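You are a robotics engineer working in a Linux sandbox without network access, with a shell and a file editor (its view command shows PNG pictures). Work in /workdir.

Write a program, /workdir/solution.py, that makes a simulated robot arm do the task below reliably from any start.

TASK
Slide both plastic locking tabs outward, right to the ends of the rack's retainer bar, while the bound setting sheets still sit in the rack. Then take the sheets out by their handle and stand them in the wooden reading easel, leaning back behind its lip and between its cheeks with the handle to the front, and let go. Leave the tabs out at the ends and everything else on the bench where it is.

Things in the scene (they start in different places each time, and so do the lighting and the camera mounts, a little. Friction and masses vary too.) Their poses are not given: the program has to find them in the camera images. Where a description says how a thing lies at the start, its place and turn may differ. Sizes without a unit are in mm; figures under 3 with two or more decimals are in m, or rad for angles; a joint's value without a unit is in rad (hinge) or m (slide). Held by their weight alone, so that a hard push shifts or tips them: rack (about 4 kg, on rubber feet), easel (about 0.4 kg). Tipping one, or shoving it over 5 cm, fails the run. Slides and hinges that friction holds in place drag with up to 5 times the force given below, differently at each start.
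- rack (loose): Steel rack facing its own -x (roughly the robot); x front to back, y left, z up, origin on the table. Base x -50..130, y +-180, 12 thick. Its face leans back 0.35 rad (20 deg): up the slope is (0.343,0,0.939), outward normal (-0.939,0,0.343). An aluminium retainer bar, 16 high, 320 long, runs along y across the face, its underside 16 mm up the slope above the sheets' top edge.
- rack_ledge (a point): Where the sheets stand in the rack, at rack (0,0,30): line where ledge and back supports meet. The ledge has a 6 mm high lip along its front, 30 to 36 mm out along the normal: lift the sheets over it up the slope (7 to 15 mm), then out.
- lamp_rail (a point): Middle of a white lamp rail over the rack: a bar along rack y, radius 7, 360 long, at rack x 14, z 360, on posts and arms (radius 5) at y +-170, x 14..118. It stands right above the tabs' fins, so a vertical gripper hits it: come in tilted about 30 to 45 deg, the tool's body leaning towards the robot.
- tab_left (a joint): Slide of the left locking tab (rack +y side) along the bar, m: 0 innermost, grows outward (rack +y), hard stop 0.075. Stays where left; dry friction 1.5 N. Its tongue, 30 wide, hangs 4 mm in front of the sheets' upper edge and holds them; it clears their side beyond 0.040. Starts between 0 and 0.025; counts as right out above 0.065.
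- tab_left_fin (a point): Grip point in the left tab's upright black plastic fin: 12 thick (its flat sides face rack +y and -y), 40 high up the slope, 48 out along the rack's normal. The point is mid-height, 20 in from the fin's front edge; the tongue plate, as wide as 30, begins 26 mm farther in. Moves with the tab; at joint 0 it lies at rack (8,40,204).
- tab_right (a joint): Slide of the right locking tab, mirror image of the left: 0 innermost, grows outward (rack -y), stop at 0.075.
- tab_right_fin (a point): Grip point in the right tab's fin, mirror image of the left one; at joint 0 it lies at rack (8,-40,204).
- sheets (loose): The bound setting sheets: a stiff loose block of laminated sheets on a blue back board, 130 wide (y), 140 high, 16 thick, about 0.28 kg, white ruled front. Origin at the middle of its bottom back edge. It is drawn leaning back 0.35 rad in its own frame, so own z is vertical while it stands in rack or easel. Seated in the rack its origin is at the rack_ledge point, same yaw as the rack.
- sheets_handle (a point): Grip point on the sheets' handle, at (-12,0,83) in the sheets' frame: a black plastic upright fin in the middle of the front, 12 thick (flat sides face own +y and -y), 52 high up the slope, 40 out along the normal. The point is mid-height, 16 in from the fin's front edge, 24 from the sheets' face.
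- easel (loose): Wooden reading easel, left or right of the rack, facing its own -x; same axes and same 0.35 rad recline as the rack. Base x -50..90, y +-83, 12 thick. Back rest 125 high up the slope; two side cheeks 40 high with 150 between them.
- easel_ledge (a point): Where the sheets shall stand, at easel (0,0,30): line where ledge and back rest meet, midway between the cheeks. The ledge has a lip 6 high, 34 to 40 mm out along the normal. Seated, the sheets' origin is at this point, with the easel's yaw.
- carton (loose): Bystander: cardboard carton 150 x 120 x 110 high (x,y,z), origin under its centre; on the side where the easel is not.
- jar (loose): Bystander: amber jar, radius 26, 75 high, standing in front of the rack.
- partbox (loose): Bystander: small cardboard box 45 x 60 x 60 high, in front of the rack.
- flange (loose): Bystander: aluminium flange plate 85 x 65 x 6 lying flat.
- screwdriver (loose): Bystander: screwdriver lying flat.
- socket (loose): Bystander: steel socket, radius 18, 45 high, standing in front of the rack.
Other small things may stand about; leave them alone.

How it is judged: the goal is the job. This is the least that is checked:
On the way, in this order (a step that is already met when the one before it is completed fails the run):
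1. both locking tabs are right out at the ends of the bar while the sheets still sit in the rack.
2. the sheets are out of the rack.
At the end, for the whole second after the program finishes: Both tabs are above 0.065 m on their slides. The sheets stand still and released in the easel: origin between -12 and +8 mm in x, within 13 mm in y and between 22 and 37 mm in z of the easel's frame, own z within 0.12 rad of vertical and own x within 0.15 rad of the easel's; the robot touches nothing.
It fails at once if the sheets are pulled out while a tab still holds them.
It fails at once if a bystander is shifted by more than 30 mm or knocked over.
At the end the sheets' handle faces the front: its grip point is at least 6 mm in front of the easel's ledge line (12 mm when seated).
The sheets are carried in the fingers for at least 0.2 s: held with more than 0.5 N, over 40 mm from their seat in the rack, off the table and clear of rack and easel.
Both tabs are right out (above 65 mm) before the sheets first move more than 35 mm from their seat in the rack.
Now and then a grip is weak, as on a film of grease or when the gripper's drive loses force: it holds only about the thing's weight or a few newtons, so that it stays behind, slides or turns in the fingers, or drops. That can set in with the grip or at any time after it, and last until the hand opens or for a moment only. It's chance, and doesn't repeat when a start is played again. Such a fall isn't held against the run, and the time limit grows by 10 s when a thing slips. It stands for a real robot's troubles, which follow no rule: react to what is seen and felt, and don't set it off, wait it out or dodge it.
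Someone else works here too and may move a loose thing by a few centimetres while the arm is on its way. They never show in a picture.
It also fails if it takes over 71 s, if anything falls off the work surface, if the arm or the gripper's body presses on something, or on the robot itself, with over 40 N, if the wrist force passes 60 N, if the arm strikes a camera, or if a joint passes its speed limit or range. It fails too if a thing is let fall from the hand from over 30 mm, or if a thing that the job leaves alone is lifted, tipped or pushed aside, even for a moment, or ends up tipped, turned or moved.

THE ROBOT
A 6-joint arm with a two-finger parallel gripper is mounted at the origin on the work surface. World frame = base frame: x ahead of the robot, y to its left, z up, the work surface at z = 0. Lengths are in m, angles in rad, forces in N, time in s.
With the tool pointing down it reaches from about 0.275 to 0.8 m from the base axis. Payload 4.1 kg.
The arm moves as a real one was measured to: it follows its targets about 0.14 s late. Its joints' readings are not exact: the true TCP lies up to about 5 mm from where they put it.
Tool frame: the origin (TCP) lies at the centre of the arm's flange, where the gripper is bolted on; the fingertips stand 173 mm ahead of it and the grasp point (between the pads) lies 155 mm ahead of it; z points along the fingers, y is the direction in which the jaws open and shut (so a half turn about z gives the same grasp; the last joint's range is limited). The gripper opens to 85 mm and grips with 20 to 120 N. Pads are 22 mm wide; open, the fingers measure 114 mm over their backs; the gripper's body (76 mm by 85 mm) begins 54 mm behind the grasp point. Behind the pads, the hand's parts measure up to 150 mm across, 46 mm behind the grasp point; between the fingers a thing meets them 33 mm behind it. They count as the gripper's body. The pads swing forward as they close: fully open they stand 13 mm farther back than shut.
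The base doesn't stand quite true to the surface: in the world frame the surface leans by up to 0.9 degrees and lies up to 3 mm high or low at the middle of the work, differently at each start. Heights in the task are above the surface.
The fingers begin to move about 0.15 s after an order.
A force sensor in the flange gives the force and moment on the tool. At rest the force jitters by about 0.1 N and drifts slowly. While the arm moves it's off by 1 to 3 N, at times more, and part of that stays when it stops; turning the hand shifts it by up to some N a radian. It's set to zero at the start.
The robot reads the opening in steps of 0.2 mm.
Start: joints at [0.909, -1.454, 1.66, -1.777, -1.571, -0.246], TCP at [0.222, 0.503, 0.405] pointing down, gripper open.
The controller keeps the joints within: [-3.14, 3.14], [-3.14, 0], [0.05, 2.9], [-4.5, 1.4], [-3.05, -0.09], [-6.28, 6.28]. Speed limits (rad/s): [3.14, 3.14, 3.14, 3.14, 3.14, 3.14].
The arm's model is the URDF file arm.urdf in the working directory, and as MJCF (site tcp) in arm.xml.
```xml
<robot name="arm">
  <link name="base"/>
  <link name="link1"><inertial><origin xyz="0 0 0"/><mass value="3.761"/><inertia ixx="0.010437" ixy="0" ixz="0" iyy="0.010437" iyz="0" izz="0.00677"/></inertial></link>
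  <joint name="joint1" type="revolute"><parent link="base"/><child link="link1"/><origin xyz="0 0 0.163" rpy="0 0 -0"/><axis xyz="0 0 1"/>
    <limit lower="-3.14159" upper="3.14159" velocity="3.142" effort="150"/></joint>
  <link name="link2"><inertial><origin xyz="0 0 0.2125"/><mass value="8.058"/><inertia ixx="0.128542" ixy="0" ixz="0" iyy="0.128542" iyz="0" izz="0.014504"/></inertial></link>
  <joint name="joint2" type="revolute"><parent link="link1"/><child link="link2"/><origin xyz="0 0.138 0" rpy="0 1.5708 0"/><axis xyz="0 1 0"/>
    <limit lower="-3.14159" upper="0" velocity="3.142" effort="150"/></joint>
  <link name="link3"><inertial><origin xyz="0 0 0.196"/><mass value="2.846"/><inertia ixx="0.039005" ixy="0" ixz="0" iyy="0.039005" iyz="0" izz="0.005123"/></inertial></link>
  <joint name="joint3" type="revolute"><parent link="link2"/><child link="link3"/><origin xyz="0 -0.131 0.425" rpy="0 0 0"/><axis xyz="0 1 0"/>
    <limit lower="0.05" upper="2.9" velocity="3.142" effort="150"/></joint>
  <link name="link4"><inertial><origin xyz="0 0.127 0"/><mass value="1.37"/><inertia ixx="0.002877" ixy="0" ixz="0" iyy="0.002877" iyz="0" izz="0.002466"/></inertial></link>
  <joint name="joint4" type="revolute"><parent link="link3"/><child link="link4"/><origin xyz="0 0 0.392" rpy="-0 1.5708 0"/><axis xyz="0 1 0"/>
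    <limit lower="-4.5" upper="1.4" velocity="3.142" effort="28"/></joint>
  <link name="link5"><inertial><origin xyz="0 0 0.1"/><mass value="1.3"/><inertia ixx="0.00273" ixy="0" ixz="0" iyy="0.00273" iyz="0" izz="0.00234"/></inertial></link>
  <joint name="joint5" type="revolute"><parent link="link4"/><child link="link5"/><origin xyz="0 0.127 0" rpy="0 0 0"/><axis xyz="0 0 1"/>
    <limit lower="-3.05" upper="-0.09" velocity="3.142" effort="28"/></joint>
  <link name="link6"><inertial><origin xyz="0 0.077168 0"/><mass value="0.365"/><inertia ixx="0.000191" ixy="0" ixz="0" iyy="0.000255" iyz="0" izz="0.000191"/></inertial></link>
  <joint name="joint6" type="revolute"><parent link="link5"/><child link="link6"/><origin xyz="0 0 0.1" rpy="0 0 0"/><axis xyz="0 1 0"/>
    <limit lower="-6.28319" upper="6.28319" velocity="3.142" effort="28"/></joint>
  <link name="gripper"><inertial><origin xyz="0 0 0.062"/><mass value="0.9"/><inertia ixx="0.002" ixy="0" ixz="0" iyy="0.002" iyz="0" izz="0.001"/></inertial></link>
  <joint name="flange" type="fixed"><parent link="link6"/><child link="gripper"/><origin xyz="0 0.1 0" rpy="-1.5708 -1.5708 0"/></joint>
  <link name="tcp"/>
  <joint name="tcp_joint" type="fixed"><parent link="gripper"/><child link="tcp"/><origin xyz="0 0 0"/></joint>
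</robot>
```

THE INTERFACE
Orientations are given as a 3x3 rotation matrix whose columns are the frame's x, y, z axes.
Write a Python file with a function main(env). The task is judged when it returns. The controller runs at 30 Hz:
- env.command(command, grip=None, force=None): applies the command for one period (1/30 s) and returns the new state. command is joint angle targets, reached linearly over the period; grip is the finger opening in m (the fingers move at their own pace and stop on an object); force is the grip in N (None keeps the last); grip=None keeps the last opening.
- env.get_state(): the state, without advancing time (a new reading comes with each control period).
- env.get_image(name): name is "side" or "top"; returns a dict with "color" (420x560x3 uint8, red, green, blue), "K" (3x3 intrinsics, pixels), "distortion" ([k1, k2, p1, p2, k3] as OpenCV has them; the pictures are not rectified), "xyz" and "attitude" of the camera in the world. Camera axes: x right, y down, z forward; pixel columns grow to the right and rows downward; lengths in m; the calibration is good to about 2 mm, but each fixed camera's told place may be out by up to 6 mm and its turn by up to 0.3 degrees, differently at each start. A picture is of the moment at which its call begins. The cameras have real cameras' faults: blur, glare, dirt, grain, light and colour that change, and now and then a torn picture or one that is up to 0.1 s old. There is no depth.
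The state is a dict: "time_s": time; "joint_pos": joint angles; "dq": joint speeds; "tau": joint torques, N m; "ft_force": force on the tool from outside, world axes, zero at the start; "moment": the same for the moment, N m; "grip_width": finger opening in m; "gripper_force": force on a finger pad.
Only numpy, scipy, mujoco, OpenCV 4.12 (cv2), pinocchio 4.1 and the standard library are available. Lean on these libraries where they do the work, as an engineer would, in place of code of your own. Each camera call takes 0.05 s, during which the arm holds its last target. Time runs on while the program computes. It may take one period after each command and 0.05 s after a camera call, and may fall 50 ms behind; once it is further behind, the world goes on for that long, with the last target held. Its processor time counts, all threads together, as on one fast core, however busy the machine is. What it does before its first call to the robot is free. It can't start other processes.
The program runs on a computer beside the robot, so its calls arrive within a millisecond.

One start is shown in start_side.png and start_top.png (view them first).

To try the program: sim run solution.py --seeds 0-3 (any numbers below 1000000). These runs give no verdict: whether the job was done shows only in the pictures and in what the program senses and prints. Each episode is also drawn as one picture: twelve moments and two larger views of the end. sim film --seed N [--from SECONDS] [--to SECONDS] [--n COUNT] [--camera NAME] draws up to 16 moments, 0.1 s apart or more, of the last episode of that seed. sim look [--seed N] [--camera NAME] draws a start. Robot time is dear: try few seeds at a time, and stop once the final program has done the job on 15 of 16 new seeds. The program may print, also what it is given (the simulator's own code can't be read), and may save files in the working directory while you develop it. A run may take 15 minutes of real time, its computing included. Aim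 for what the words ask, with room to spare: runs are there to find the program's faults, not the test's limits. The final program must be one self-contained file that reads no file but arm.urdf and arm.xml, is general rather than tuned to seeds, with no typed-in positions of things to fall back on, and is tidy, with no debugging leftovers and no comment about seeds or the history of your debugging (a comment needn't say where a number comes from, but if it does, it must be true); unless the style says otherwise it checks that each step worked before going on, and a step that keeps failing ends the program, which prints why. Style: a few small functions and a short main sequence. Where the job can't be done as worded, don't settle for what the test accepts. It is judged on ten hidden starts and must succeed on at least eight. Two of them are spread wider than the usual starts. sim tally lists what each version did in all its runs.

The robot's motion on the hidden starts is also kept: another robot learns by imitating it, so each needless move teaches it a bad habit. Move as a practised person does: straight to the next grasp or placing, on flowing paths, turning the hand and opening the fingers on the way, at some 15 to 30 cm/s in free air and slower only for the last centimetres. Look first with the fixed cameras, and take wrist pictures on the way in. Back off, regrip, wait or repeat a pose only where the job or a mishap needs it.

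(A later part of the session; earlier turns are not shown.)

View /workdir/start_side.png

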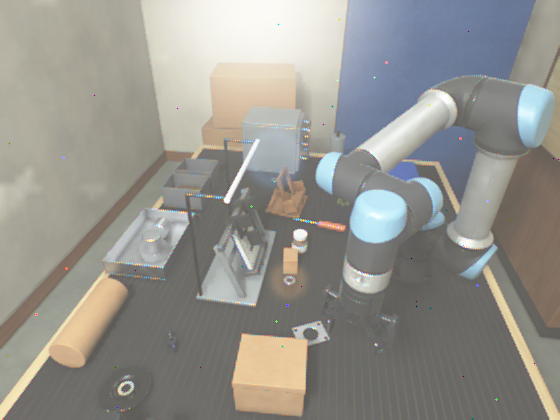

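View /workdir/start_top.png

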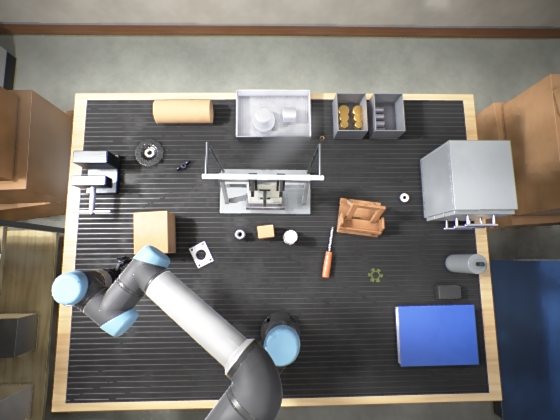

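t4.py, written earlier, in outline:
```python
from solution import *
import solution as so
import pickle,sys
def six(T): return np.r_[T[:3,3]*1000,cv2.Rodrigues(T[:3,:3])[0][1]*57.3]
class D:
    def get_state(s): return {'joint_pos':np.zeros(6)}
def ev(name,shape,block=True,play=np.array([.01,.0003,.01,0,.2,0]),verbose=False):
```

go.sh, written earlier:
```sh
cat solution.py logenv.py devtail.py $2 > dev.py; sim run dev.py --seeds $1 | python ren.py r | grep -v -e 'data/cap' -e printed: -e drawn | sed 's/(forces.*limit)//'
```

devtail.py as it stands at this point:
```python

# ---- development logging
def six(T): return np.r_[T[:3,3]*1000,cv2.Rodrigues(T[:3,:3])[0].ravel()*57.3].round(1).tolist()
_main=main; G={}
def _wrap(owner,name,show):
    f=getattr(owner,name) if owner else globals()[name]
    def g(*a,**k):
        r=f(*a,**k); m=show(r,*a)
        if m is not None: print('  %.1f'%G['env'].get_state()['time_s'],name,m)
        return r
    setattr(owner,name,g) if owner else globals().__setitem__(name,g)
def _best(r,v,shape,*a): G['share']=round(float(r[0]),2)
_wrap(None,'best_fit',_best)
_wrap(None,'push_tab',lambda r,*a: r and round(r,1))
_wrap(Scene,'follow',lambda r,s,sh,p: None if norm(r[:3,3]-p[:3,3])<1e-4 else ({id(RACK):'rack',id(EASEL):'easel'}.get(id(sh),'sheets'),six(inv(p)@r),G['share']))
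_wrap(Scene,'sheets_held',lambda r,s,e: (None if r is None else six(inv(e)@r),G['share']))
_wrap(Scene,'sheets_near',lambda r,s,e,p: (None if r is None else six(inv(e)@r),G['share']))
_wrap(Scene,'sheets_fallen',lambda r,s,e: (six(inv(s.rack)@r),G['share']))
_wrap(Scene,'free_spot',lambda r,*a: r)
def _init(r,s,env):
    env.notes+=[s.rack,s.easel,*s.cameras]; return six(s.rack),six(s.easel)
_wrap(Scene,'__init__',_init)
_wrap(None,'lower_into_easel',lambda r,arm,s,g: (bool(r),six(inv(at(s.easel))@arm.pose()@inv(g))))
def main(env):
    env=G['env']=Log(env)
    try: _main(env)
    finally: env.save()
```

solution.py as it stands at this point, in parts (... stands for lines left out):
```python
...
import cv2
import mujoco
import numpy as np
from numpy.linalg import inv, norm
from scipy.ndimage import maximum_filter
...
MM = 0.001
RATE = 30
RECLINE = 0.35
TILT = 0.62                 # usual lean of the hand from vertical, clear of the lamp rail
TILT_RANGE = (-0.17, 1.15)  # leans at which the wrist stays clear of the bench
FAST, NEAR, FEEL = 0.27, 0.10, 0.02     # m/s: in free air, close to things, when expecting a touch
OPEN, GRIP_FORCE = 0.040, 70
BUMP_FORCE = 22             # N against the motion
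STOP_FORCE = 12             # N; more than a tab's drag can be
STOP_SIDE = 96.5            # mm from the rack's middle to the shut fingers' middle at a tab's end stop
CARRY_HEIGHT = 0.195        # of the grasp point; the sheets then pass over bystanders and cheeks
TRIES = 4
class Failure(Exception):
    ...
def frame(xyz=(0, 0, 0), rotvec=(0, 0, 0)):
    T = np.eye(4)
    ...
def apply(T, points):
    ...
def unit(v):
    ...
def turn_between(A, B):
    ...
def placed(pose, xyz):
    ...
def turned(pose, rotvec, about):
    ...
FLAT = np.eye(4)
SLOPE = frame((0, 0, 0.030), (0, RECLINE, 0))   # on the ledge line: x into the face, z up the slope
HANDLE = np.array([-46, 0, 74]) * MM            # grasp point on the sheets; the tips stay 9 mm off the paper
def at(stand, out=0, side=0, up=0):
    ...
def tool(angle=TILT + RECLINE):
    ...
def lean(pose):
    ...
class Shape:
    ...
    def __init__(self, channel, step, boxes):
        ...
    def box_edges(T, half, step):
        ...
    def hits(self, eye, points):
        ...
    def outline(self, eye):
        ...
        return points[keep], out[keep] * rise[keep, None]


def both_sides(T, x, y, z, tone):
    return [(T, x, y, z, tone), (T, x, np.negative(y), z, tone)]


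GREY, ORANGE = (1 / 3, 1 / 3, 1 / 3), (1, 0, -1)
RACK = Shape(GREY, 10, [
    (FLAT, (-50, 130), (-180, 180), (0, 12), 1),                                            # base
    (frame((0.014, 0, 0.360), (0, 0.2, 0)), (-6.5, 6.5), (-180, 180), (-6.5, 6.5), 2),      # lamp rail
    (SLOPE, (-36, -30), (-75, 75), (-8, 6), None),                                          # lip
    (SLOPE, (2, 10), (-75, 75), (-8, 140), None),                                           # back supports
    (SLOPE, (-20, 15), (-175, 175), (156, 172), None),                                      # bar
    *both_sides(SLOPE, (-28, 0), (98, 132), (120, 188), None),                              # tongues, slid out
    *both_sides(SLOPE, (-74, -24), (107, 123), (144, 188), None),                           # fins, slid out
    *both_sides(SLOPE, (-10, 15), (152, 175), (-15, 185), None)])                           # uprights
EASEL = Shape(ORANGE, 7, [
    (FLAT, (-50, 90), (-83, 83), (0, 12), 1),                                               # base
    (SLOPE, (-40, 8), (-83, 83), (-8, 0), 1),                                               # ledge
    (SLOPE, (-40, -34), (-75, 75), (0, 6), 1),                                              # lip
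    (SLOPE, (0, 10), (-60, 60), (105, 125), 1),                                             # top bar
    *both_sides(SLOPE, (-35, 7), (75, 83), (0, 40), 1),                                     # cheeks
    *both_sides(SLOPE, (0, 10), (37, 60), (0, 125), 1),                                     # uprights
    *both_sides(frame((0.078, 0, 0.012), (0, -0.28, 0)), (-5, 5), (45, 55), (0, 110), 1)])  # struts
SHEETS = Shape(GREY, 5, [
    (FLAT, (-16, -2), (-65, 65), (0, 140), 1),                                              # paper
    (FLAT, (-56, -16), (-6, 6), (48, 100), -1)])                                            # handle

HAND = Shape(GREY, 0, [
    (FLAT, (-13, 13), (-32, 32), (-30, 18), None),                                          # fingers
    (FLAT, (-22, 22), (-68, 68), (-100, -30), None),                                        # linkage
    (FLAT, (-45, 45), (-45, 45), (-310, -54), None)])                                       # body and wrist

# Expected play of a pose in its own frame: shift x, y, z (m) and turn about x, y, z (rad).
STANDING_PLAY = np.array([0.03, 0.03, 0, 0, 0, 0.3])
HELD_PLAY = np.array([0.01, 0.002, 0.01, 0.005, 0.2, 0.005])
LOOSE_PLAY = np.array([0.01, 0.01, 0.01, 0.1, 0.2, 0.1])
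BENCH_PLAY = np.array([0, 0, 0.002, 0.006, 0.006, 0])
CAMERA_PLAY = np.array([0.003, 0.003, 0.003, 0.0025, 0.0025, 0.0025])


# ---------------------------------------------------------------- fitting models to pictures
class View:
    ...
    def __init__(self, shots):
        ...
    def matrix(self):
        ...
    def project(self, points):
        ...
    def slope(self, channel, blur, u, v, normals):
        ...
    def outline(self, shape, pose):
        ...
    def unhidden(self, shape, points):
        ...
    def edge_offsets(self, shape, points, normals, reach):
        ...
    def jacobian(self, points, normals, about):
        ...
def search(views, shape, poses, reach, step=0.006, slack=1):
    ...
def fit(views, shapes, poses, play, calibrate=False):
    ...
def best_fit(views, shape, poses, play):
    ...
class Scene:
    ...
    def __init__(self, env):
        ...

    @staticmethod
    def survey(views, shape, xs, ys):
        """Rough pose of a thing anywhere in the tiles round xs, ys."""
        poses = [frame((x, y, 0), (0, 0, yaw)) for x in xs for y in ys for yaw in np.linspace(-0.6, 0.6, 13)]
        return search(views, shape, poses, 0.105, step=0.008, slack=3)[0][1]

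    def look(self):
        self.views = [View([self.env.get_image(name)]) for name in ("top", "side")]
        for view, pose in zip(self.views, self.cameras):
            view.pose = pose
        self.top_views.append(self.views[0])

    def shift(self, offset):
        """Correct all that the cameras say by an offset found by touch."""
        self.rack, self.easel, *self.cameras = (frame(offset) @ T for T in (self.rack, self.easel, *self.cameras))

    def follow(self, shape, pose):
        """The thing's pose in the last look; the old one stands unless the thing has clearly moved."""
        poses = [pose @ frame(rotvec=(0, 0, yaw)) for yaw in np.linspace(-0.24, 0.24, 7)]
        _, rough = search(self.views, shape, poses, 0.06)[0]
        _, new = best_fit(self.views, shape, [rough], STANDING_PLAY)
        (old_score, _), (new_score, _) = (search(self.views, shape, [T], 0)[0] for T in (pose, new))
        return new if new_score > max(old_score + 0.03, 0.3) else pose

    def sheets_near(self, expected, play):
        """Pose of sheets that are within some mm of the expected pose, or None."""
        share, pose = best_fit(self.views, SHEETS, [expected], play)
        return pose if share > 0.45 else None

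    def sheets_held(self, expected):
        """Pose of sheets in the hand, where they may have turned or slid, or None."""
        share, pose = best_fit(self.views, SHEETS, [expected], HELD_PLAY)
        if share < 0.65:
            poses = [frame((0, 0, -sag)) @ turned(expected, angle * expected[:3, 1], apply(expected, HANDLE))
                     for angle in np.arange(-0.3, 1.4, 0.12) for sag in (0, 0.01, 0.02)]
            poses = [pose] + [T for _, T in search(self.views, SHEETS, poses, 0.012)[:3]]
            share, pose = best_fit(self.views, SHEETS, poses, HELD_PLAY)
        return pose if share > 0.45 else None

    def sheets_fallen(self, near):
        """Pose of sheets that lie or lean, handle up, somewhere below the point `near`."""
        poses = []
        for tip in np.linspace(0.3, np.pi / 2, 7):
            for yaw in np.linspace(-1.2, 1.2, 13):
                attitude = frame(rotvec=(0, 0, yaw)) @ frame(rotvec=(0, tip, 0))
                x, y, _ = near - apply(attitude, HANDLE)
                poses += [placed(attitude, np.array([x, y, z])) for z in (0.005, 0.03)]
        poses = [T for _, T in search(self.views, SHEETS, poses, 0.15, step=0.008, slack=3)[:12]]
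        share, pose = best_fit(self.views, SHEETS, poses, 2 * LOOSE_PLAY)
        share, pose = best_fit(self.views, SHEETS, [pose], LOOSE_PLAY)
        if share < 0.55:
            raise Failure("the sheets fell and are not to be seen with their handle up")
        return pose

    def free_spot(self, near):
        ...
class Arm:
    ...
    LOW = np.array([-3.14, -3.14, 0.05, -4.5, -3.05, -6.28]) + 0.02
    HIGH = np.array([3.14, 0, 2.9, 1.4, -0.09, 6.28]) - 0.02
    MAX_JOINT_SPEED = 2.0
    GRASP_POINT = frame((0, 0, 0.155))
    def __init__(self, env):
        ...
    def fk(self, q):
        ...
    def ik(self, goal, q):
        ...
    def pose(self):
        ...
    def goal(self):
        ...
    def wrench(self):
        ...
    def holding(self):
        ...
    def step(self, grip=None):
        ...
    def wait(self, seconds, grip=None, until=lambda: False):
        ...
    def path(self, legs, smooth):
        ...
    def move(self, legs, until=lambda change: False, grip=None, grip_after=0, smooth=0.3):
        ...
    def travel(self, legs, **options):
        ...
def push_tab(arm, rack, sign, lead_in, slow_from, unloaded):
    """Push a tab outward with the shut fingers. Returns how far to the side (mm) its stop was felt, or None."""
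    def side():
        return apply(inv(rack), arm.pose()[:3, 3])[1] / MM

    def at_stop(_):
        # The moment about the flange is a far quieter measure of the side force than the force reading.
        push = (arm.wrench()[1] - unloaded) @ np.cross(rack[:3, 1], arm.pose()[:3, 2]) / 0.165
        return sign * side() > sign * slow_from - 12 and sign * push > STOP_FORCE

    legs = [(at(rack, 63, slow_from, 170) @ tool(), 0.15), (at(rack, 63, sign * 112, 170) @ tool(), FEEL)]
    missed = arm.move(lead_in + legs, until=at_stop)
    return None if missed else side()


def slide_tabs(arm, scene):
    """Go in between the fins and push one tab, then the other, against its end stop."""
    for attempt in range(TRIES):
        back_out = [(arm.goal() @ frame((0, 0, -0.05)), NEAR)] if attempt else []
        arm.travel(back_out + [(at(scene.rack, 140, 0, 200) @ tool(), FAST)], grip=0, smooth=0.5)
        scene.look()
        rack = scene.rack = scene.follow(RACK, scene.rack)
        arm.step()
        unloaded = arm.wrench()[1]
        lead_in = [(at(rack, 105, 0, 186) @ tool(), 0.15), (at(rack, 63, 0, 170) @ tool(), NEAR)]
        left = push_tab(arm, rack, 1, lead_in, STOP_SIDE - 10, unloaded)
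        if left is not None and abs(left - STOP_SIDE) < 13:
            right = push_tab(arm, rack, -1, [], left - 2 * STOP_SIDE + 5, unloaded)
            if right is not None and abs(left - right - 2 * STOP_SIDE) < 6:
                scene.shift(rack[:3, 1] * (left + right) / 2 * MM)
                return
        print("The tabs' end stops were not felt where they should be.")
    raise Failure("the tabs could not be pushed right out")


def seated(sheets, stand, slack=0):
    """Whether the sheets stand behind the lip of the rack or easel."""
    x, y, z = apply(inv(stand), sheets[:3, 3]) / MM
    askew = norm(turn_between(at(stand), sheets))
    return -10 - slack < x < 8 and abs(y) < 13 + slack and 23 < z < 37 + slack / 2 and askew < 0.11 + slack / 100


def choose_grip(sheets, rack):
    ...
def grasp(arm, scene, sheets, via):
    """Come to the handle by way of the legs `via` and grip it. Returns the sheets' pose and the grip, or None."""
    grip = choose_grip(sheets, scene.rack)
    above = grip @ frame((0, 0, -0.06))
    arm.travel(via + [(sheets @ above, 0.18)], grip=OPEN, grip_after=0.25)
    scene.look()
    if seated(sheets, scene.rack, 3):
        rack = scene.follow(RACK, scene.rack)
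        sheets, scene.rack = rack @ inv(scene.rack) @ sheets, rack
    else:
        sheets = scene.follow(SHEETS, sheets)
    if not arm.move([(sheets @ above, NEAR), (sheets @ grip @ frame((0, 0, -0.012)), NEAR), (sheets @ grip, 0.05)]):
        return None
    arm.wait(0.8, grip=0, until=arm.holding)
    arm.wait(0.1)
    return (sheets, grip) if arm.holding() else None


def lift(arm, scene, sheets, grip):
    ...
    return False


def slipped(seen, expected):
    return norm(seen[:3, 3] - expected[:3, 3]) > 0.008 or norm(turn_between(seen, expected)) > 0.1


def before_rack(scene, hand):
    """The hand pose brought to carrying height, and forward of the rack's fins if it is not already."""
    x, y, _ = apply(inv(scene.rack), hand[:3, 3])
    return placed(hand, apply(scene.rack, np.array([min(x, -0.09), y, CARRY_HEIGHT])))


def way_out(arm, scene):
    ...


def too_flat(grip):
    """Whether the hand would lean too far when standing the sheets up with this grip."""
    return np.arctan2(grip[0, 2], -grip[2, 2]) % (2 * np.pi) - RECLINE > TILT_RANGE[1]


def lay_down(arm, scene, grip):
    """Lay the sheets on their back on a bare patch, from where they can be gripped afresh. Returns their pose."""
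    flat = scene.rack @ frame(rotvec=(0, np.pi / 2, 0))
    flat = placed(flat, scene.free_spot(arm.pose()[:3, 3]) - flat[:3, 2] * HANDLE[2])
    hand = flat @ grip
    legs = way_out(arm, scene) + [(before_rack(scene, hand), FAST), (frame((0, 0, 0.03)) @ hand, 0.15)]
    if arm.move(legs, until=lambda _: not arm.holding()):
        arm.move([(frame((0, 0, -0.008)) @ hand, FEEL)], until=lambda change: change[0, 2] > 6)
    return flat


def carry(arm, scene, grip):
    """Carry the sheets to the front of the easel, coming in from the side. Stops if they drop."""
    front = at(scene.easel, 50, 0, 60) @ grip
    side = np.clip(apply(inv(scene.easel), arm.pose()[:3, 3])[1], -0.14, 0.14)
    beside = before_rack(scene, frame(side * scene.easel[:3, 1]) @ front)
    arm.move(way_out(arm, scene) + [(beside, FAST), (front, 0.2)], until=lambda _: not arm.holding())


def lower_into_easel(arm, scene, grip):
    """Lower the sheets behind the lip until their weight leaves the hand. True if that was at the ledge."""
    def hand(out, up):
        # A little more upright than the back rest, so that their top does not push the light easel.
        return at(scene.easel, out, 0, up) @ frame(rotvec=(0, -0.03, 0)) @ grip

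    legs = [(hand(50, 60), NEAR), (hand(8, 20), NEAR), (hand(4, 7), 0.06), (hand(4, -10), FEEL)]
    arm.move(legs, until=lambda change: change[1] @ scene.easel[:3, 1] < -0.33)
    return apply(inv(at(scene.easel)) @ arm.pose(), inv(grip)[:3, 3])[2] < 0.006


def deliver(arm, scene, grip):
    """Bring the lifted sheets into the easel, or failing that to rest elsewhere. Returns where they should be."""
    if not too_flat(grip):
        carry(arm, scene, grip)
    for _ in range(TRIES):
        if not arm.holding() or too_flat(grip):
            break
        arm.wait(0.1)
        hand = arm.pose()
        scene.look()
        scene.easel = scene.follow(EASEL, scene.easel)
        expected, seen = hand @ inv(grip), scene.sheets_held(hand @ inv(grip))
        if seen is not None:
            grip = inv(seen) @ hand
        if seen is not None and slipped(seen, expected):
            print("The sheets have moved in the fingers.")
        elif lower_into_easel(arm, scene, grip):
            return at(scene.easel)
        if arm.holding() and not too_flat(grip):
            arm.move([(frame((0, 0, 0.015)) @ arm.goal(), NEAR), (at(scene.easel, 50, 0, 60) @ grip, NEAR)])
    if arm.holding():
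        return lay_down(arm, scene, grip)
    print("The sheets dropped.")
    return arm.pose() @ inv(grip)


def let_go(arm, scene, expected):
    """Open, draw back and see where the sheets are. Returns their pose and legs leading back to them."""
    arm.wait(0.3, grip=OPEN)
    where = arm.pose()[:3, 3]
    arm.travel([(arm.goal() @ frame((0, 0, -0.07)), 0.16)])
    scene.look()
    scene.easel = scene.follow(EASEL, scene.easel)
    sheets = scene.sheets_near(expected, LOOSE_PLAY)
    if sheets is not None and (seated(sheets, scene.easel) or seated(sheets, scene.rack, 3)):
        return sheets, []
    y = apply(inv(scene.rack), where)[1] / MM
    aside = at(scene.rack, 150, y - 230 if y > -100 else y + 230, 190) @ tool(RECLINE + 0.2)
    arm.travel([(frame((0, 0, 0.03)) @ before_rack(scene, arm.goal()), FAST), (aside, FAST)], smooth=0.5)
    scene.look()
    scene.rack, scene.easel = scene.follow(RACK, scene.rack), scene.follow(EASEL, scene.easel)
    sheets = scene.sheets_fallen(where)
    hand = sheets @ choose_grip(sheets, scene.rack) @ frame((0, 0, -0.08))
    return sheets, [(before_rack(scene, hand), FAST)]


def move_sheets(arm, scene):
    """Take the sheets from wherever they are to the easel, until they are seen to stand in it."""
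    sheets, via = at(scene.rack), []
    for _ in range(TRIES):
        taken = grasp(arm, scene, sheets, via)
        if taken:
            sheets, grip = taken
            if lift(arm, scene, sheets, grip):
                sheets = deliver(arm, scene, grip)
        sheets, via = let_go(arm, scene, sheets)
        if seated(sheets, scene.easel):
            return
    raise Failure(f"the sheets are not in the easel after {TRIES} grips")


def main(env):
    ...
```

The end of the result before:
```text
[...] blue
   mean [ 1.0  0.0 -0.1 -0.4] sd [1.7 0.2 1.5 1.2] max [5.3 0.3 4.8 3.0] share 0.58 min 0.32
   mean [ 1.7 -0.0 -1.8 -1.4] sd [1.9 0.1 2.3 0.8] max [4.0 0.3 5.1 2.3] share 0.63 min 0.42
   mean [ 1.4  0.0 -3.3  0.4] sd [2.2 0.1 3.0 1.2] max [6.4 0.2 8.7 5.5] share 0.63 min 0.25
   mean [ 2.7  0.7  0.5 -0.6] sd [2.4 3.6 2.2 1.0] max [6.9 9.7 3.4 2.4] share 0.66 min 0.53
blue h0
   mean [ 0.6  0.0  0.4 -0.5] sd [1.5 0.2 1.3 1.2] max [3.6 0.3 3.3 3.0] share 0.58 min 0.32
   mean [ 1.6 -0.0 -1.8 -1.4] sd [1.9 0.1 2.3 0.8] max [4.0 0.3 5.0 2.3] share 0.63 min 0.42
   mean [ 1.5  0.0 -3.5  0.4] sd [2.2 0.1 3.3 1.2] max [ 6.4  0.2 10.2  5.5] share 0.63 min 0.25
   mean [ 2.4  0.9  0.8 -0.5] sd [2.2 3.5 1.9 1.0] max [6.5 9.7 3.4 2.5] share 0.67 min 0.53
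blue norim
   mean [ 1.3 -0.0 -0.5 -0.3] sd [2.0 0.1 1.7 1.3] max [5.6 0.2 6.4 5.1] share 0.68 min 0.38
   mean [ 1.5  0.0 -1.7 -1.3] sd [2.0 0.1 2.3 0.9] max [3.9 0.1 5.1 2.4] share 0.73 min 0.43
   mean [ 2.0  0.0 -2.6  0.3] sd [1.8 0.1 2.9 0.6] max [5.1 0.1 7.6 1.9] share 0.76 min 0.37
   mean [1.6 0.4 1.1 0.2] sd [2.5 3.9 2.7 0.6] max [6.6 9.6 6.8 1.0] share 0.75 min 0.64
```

```bash
cd /workdir; cat > t5.py <<'E'
from t4 import *
def ov(v,items,c,w=45,f=9):
    c=np.round(v.project(c)).astype(int); o=c-w
    im=cv2.resize(np.pad(v.image,((60,60),(60,60),(0,0)))[o[1]+60:o[1]+60+2*w,o[0]+60:o[0]+60+2*w].astype('u1'),None,fx=f,fy=f,interpolation=cv2.INTER_CUBIC)
    for sh,T,col in items:
        p,n=v.outline(sh,T); p=p[v.unhidden(sh,p)]
        for u in v.project(p): cv2.circle(im,tuple(np.round((u-o+.5)*f-.5).astype(int)),2,col,-1)
    return im
if __name__=='__main__':
  out=[]
  for s,kind,V,T,things in cases:
    if s==13 and kind>=2:
        for v in V: v.things=things
        out.append(np.hstack([ov(v,[(SHEETS,T,(255,0,0)),(EASEL,things[EASEL],(0,255,0))],apply(T,np.array([0,0,.04]))) for v in V]))
  cv2.imwrite('/tmp/a.png',np.vstack(out)[:,:,::-1])
E
python t5.py
```

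View /tmp/a.png

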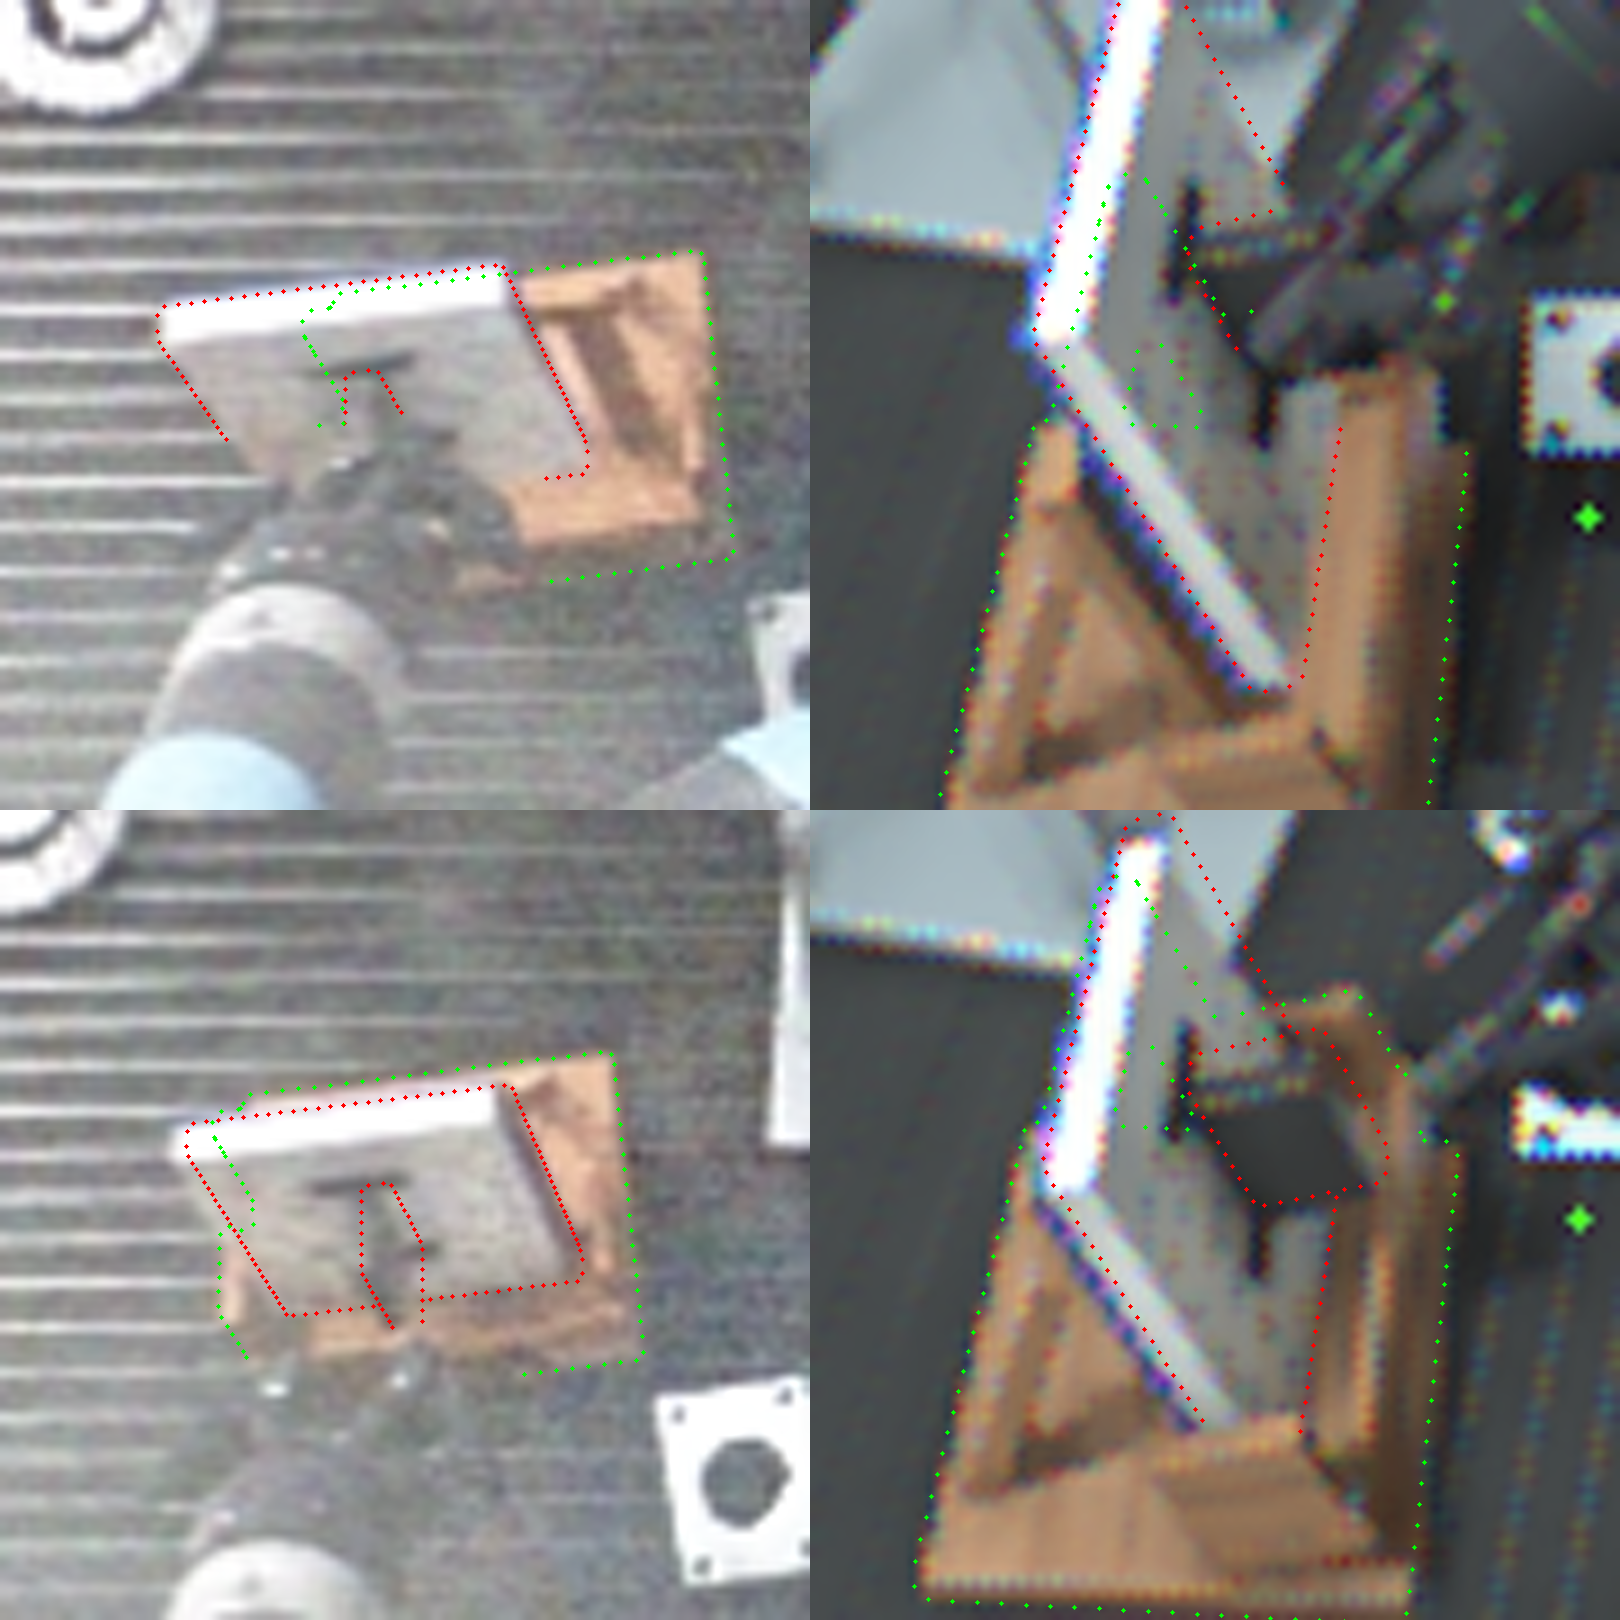

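```bash
cd /workdir; python - <<'E'
s=open('solution.py').read()
def rep(a,b):
    global s
    assert s.count(a)==1,(a,s.count(a)); s=s.replace(a,b)
def between(a,b,new):
    global s
    i=s.index(a); j=s.index(b,i); s=s[:i]+new+s[j:]
rep('GREY, ORANGE = (1 / 3, 1 / 3, 1 / 3), (1, 0, -1)','GREY, ORANGE, NOT_WOOD = (1 / 3, 1 / 3, 1 / 3), (1, 0, -1), (-0.2, 0.6, 0.6)     # weights of red, green, blue')
between('SHEETS = Shape','HAND = Shape','''SHEETS = Shape(NOT_WOOD, 5, [
    (FLAT, (-15.8, -2), (-65, 65), (0, 140), 2),                                            # bright rim of the paper
    (FLAT, (-16, -15.8), (-65, 65), (0, 140), 1),                                           # ruled front
    (FLAT, (-56, -16), (-6, 6), (48, 100), 0),                                              # handle
    (FLAT, (-19, -16), (-18, 18), (43, 48), 0),                                             # its feet
    (FLAT, (-19, -16), (-18, 18), (100, 105), 0)])
''')
rep('HELD_PLAY = np.array([0.01, 0.002, 0.01, 0.005, 0.2, 0.005])','HELD_PLAY = np.array([0.01, 0, 0.01, 0, 0.2, 0])')
between('    def look(self)','    def shift','''    def look(self, hand, sheets=None):
        """Take fresh pictures and bring the rack and easel up to date; the hand and sheets hide parts of them."""
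        self.views = [View([self.env.get_image(name)]) for name in ("top", "side")]
        self.top_views.append(self.views[0])
        things = {HAND: hand} if sheets is None else {HAND: hand, SHEETS: sheets}
        for view, pose in zip(self.views, self.cameras):
            view.pose, view.things = pose, things
        self.rack = things[RACK] = self.follow(RACK, self.rack)
        self.easel = things[EASEL] = self.follow(EASEL, self.easel)

''')
between('    def follow(self','    def sheets_fallen','''    def follow(self, shape, pose):
        """The thing's pose in the last look; the old one stands unless the thing has clearly moved."""
        poses = [turned(pose, (0, 0, yaw), pose[:3, 3]) for yaw in np.linspace(-0.24, 0.24, 7)]
        _, rough = search(self.views, shape, poses, 0.06)[0]
        _, new = best_fit(self.views, shape, [rough], LOOSE_PLAY if shape is SHEETS else STANDING_PLAY)
        (old_score, _), (new_score, _) = (search(self.views, shape, [T], 0)[0] for T in (pose, new))
        return new if new_score > max(old_score + 0.03, 0.3) else pose

    def sheets_near(self, expected):
        """Pose of released sheets that are within a few mm of the expected pose, or None."""
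        share, pose = best_fit(self.views, SHEETS, [expected], LOOSE_PLAY)
        return pose if share > 0.4 else None

    def sheets_slipped(self, expected):
        """Pose of the sheets if they have clearly slid or turned between the pads, or None."""
        share, pose = best_fit(self.views, SHEETS, [expected], HELD_PLAY)
        if share < 0.6:
            poses = [frame((0, 0, -sag)) @ turned(expected, angle * expected[:3, 1], apply(expected, HANDLE))
                     for angle in np.arange(-0.3, 1.4, 0.12) for sag in (0, 0.012)]
            poses = [T for _, T in search(self.views, SHEETS, poses, 0.012, aside=0)[:3]]
            share, pose = max((share, pose), best_fit(self.views, SHEETS, poses, HELD_PLAY), key=lambda item: item[0])
        moved = norm(pose[:3, 3] - expected[:3, 3]) > 0.008 or norm(turn_between(pose, expected)) > 0.1
        return pose if moved and share > 0.42 else None

''')
rep('''            poses = [T for _, T in search(self.views, SHEETS, poses, 0.012, aside=0)[:3]]
''','''            poses = [T for _, T in search(self.views, SHEETS, poses, 0)[:3]]
''')
rep('for sag in (0, 0.012)]','for sag in (0, 0.008, 0.016)]')
rep('if share < 0.55:\n            raise','if share < 0.45:\n            raise')
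rep('''        scene.look()
        rack = scene.rack = scene.follow(RACK, scene.rack)
        arm.step()
        unloaded = arm.wrench()[1]
''','''        scene.look(arm.pose())
        arm.step()
        rack, unloaded = scene.rack, arm.wrench()[1]
''')
rep('sign * 112','sign * 115'); rep('abs(left - STOP_SIDE) < 13','abs(left - STOP_SIDE) < 16')
rep('return -10 - slack < x < 8 and abs(y) < 13 + slack and 23 < z < 37 + slack / 2 and askew < 0.11 + slack / 100','return -8 - slack < x < 12 and abs(y) < 13 + slack and 22 < z < 38 and askew < 0.11 + slack / 100')
between('    scene.look()\n    if seated(sheets, scene.rack','    if not arm.move([(sheets @ above','''    in_rack = inv(scene.rack) @ sheets if seated(sheets, scene.rack, 5) else None
    scene.look(arm.pose())
    sheets = scene.follow(SHEETS, sheets) if in_rack is None else scene.rack @ in_rack
''')
between('def lift(','def before_rack','''def touch_down(arm, legs):
    """Follow the legs slowly until the held sheets come to rest on something."""
    arm.wait(0.2)
    arm.move([(pose, FEEL) for pose in legs], until=lambda change: norm(change[0]) > 4.5)


def lift(arm, scene, sheets, grip):
    """Lift the sheets just free and see that they came along; if not, put them back and return False."""
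    raised = frame((0, 0, 0.013)) @ sheets      # between the rack's lip and its bar
    free = raised @ frame((-0.008, 0, 0))
    unhindered = arm.move([(raised @ grip, 0.06), (free @ grip, 0.06)], smooth=0.2)
    arm.wait(0.1)
    scene.look(arm.pose(), free)
    slipped = scene.sheets_slipped(free)
    if unhindered and arm.holding() and slipped is None:
        return True
    print("The sheets did not come along with the hand.")
    if slipped is not None:
        grip = inv(slipped) @ arm.pose()
    height = np.clip((arm.pose() @ inv(grip) - sheets)[2, 3], 0, 0.013)
    touch_down(arm, [frame((0, 0, height)) @ sheets @ grip, sheets @ grip])
    return False


''')
between('def lay_down(','def move_sheets','''def lay_down(arm, scene, grip):
    """Lay the sheets on their back on a bare patch, from where they can be gripped afresh."""
    flat = scene.rack @ frame(rotvec=(0, np.pi / 2, 0))
    hand = placed(flat, scene.free_spot(arm.pose()[:3, 3]) - flat[:3, 2] * HANDLE[2]) @ grip
    legs = way_out(arm, scene) + [(before_rack(scene, hand), FAST), (frame((0, 0, 0.035)) @ hand, 0.15)]
    if arm.move(legs, until=lambda _: not arm.holding()):
        touch_down(arm, [frame((0, 0, -0.012)) @ hand])


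def carry(arm, scene, grip):
    """Carry the sheets to the front of the easel, coming in from the side. False if they drop or hit something."""
    front = at(scene.easel, 50, 0, 60) @ grip
    side = np.clip(apply(inv(scene.easel), arm.pose()[:3, 3])[1], -0.14, 0.14)
    beside = before_rack(scene, frame(side * scene.easel[:3, 1]) @ front)
    return arm.move(way_out(arm, scene) + [(beside, FAST), (front, 0.2)], until=lambda _: not arm.holding())


def lower_into_easel(arm, scene, grip):
    """Lower the sheets until their weight leaves the hand. True if they then stand behind the lip."""
    def hand(out, up):
        # A little more upright than the back rest, so that their top does not push the light easel.
        return at(scene.easel, out, 0, up) @ frame(rotvec=(0, -0.03, 0)) @ grip

    legs = [(hand(40, 52), NEAR), (hand(8, 20), NEAR), (hand(4, 7), 0.06), (hand(4, -14), FEEL)]
    touched = not arm.move(legs, until=lambda change: change[1] @ scene.easel[:3, 1] < -0.33)
    sheets = arm.pose() @ inv(grip)
    scene.look(arm.pose(), sheets)
    x, y, z = apply(inv(at(scene.easel)), sheets[:3, 3]) / MM
    return touched and x > -10 and abs(y) < 11 and z < 8


def deliver(arm, scene, grip):
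    """Bring the lifted sheets into the easel, or failing that to rest elsewhere. Returns where they should be."""
    arrived = not too_flat(grip) and carry(arm, scene, grip)
    for _ in range(TRIES if arrived else 0):
        arm.wait(0.1)
        hand = arm.pose()
        scene.look(hand, hand @ inv(grip))
        slipped = scene.sheets_slipped(hand @ inv(grip))
        if slipped is not None:
            print("The sheets have moved in the fingers.")
            grip = inv(slipped) @ hand
        elif arm.holding() and lower_into_easel(arm, scene, grip):
            return at(scene.easel)
        if not arm.holding() or too_flat(grip):
            break
        arm.move([(frame((0, 0, 0.015)) @ arm.goal(), NEAR), (at(scene.easel, 50, 0, 60) @ grip, NEAR)])
    if not arm.holding():
        print("The sheets dropped.")
    elif arrived or too_flat(grip):
        lay_down(arm, scene, grip)
    else:
        print("The sheets were caught on the way.")
        touch_down(arm, [frame((0, 0, -0.12)) @ arm.goal()])
    return arm.pose() @ inv(grip)


def let_go(arm, scene, expected):
    """Open, draw back and see where the sheets are. Returns their pose and legs leading back to them."""
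    arm.wait(0.3, grip=OPEN)
    where = arm.pose()[:3, 3]
    arm.travel([(arm.goal() @ frame((0, 0, -0.07)), 0.16)])
    scene.look(arm.pose(), expected)
    sheets = scene.sheets_near(expected)
    if sheets is not None and (seated(sheets, scene.easel) or seated(sheets, scene.rack, 5)):
        return sheets, []
    y = apply(inv(scene.rack), where)[1] / MM
    out_of_sight = at(scene.rack, 150, y - 230 if y > -100 else y + 230, 190) @ tool(RECLINE + 0.2)
    arm.travel([(frame((0, 0, 0.03)) @ before_rack(scene, arm.goal()), FAST), (out_of_sight, FAST)], smooth=0.5)
    scene.look(arm.pose())
    sheets = scene.sheets_fallen(where)
    hand = sheets @ choose_grip(sheets, scene.rack) @ frame((0, 0, -0.08))
    return sheets, [(before_rack(scene, hand), FAST)]


''')
s=s.replace('seated(sheets, scene.rack, 3)','seated(sheets, scene.rack, 5)')
open('solution.py','w').write(s)
d=open('devtail.py').read()
d=d.replace("_wrap(Scene,'sheets_held'","_wrap(Scene,'sheets_slipped'").replace("lambda r,s,e,p: (None","lambda r,s,e: (None")
open('devtail.py','w').write(d)
E
cat > hook.py <<'E'
# test harness: imitate a mishap by easing the jaws for a moment during the first carry
import os
PLAN=eval(open('plan.txt').read())
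_cmd=Log.command
def _command(s,c,grip=None,force=None):
    st=s.env.get_state()
    if not hasattr(s,'t0') and 0.008<st['grip_width']<0.013 and st['gripper_force']>30:
        s.t0=st['time_s']; s.plan=PLAN[round(s.notes[0][0,3],2)]; s.done=False; print('  plan',s.plan)
    if hasattr(s,'t0') and not s.done:
        t=st['time_s']-s.t0; a,b,w=s.plan
        if grip is not None and grip>0.02: s.done=True
        elif a<t<a+b: grip=w; force=20
        elif t>=a+b: grip=0; s.done=True
    return _cmd(s,c,grip,force)
Log.command=_command
E
echo "{0.53:(1.9,.25,.02),0.48:(2.4,.25,.02),0.56:(1.5,.25,.02),0.52:(1.6,30,.0119)}" > plan.txt; bash go.sh 7-8 hook.py; bash go.sh 5 hook.py; bash go.sh 10 hook.py
```

```text
seed 7: ran (27.76 s, 1.52 s of it while the program computed)
  peaks : {'wrist_N': 16.94, 'joint_speed': 0.51}
      0.6 __init__ ([483.8, 26.4, -0.3, 0.2, -0.2, -4.7], [416.6, 360.2, 0.5, 0.2, -0.2, -5.2])
      5.4 push_tab 100.4
      7.2 push_tab -91.8
      plan (2.4, 0.25, 0.02)
      10.3 sheets_slipped (None, 0.72)
    The sheets dropped.
      13.3 follow ('easel', [5.7, 0.8, -0.0, 0.0, 0.0, 4.8], 0.91)
      13.4 sheets_near (None, 0.17)
      15.9 sheets_fallen ([-212.4, 234.4, -1.0, 45.2, 81.8, -45.5], 0.86)
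      20.2 sheets_slipped (None, 0.74)
      24.0 sheets_slipped (None, 0.67)
      25.2 follow ('easel', [0.9, -0.5, 0.0, 0.0, -0.0, 0.2], 0.91)
      25.2 lower_into_easel (True, [-5.2, 0.4, 5.7, 0.0, -1.7, -0.2])
      26.4 follow ('easel', [-0.7, 0.9, 0.0, 0.0, -0.0, -0.4], 0.78)
      26.4 sheets_near ([-2.7, 0.5, 2.5, 0.1, 0.3, 0.3], 0.67)
    Done: both tabs are out and the sheets stand in the easel.
seed 8: ran (25.83 s, 1.53 s of it while the program computed)
  peaks : {'wrist_N': 16.56, 'joint_speed': 0.35}; upsets: ['easel was moved 16 mm at 21.3 s']
      0.6 __init__ ([555.5, 77.6, 0.8, 0.1, 0.3, 5.0], [463.7, -310.2, 0.8, 0.1, 0.3, -5.3])
      5.7 push_tab 106.2
      7.5 push_tab -86.5
      plan (1.5, 0.25, 0.02)
      10.7 sheets_slipped (None, 0.69)
    The sheets dropped.
      12.7 sheets_near (None, 0.21)
      15.3 sheets_fallen ([-110.6, -45.6, -2.7, -0.4, 57.7, -0.5], 0.78)
      19.1 sheets_slipped (None, 0.63)
      21.7 follow ('easel', [-14.3, 8.7, -0.1, 0.0, 0.0, -0.9], 0.78)
      21.7 sheets_slipped (None, 0.73)
      23.3 lower_into_easel (True, [-4.0, 0.1, -0.7, 0.0, -1.7, 0.0])
      24.5 sheets_near ([-4.9, 2.6, 0.1, 0.2, 2.5, -0.0], 0.79)
    Done: both tabs are out and the sheets stand in the easel.
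2 run
seed 5: ran (26.27 s, 1.33 s of it while the program computed)
  peaks : {'wrist_N': 17.05, 'joint_speed': 0.38}
      0.5 __init__ ([531.7, -31.2, 0.3, 0.3, 0.0, -4.0], [420.7, -379.1, -1.5, 0.3, 0.0, -6.6])
      5.6 push_tab 100.9
      7.3 push_tab -91.4
      plan (1.9, 0.25, 0.02)
      10.7 sheets_slipped (None, 0.4)
    The sheets dropped.
      13.0 sheets_near (None, 0.23)
      15.2 sheets_fallen ([-136.4, -130.5, -0.8, -5.0, 66.0, 6.3], 0.72)
      19.2 sheets_slipped (None, 0.53)
      22.1 sheets_slipped (None, 0.59)
      23.8 lower_into_easel (True, [-4.0, 0.1, -3.2, 0.0, -1.7, 0.0])
      24.9 sheets_near ([2.4, 2.2, -1.3, -0.8, -0.2, -0.2], 0.57)
    Done: both tabs are out and the sheets stand in the easel.
1 run
seed 10: ran (33.31 s, 2.11 s of it while the program computed)
  peaks : {'wrist_N': 16.22, 'joint_speed': 0.53}
      0.4 __init__ ([522.3, -22.8, -1.3, 0.2, 0.6, -6.2], [400.5, 361.6, 1.7, 0.2, 0.6, -4.2])
      5.3 push_tab 97.0
      7.1 push_tab -95.2
      plan (1.6, 30, 0.0119)
      10.3 sheets_slipped (None, 0.79)
      13.2 sheets_slipped ([-82.8, -0.0, -12.5, -0.0, 60.7, -0.0], 0.85)
    The sheets have moved in the fingers.
      13.3 free_spot [0.22 0.37 0.  ]
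      18.5 sheets_near ([-2.8, 2.3, 1.5, 0.6, 0.4, -0.9], 0.82)
      22.1 sheets_fallen ([-415.1, 360.0, -1.1, -0.0, 90.4, -1.1], 0.89)
      26.6 sheets_slipped (None, 0.55)
      29.4 sheets_slipped (None, 0.66)
      30.8 lower_into_easel (True, [-4.0, -0.1, 3.0, -0.0, -1.7, -0.0])
      31.9 sheets_near ([-1.1, 0.8, 1.1, 0.2, 0.3, 0.8], 0.77)
    Done: both tabs are out and the sheets stand in the easel.
1 run
```

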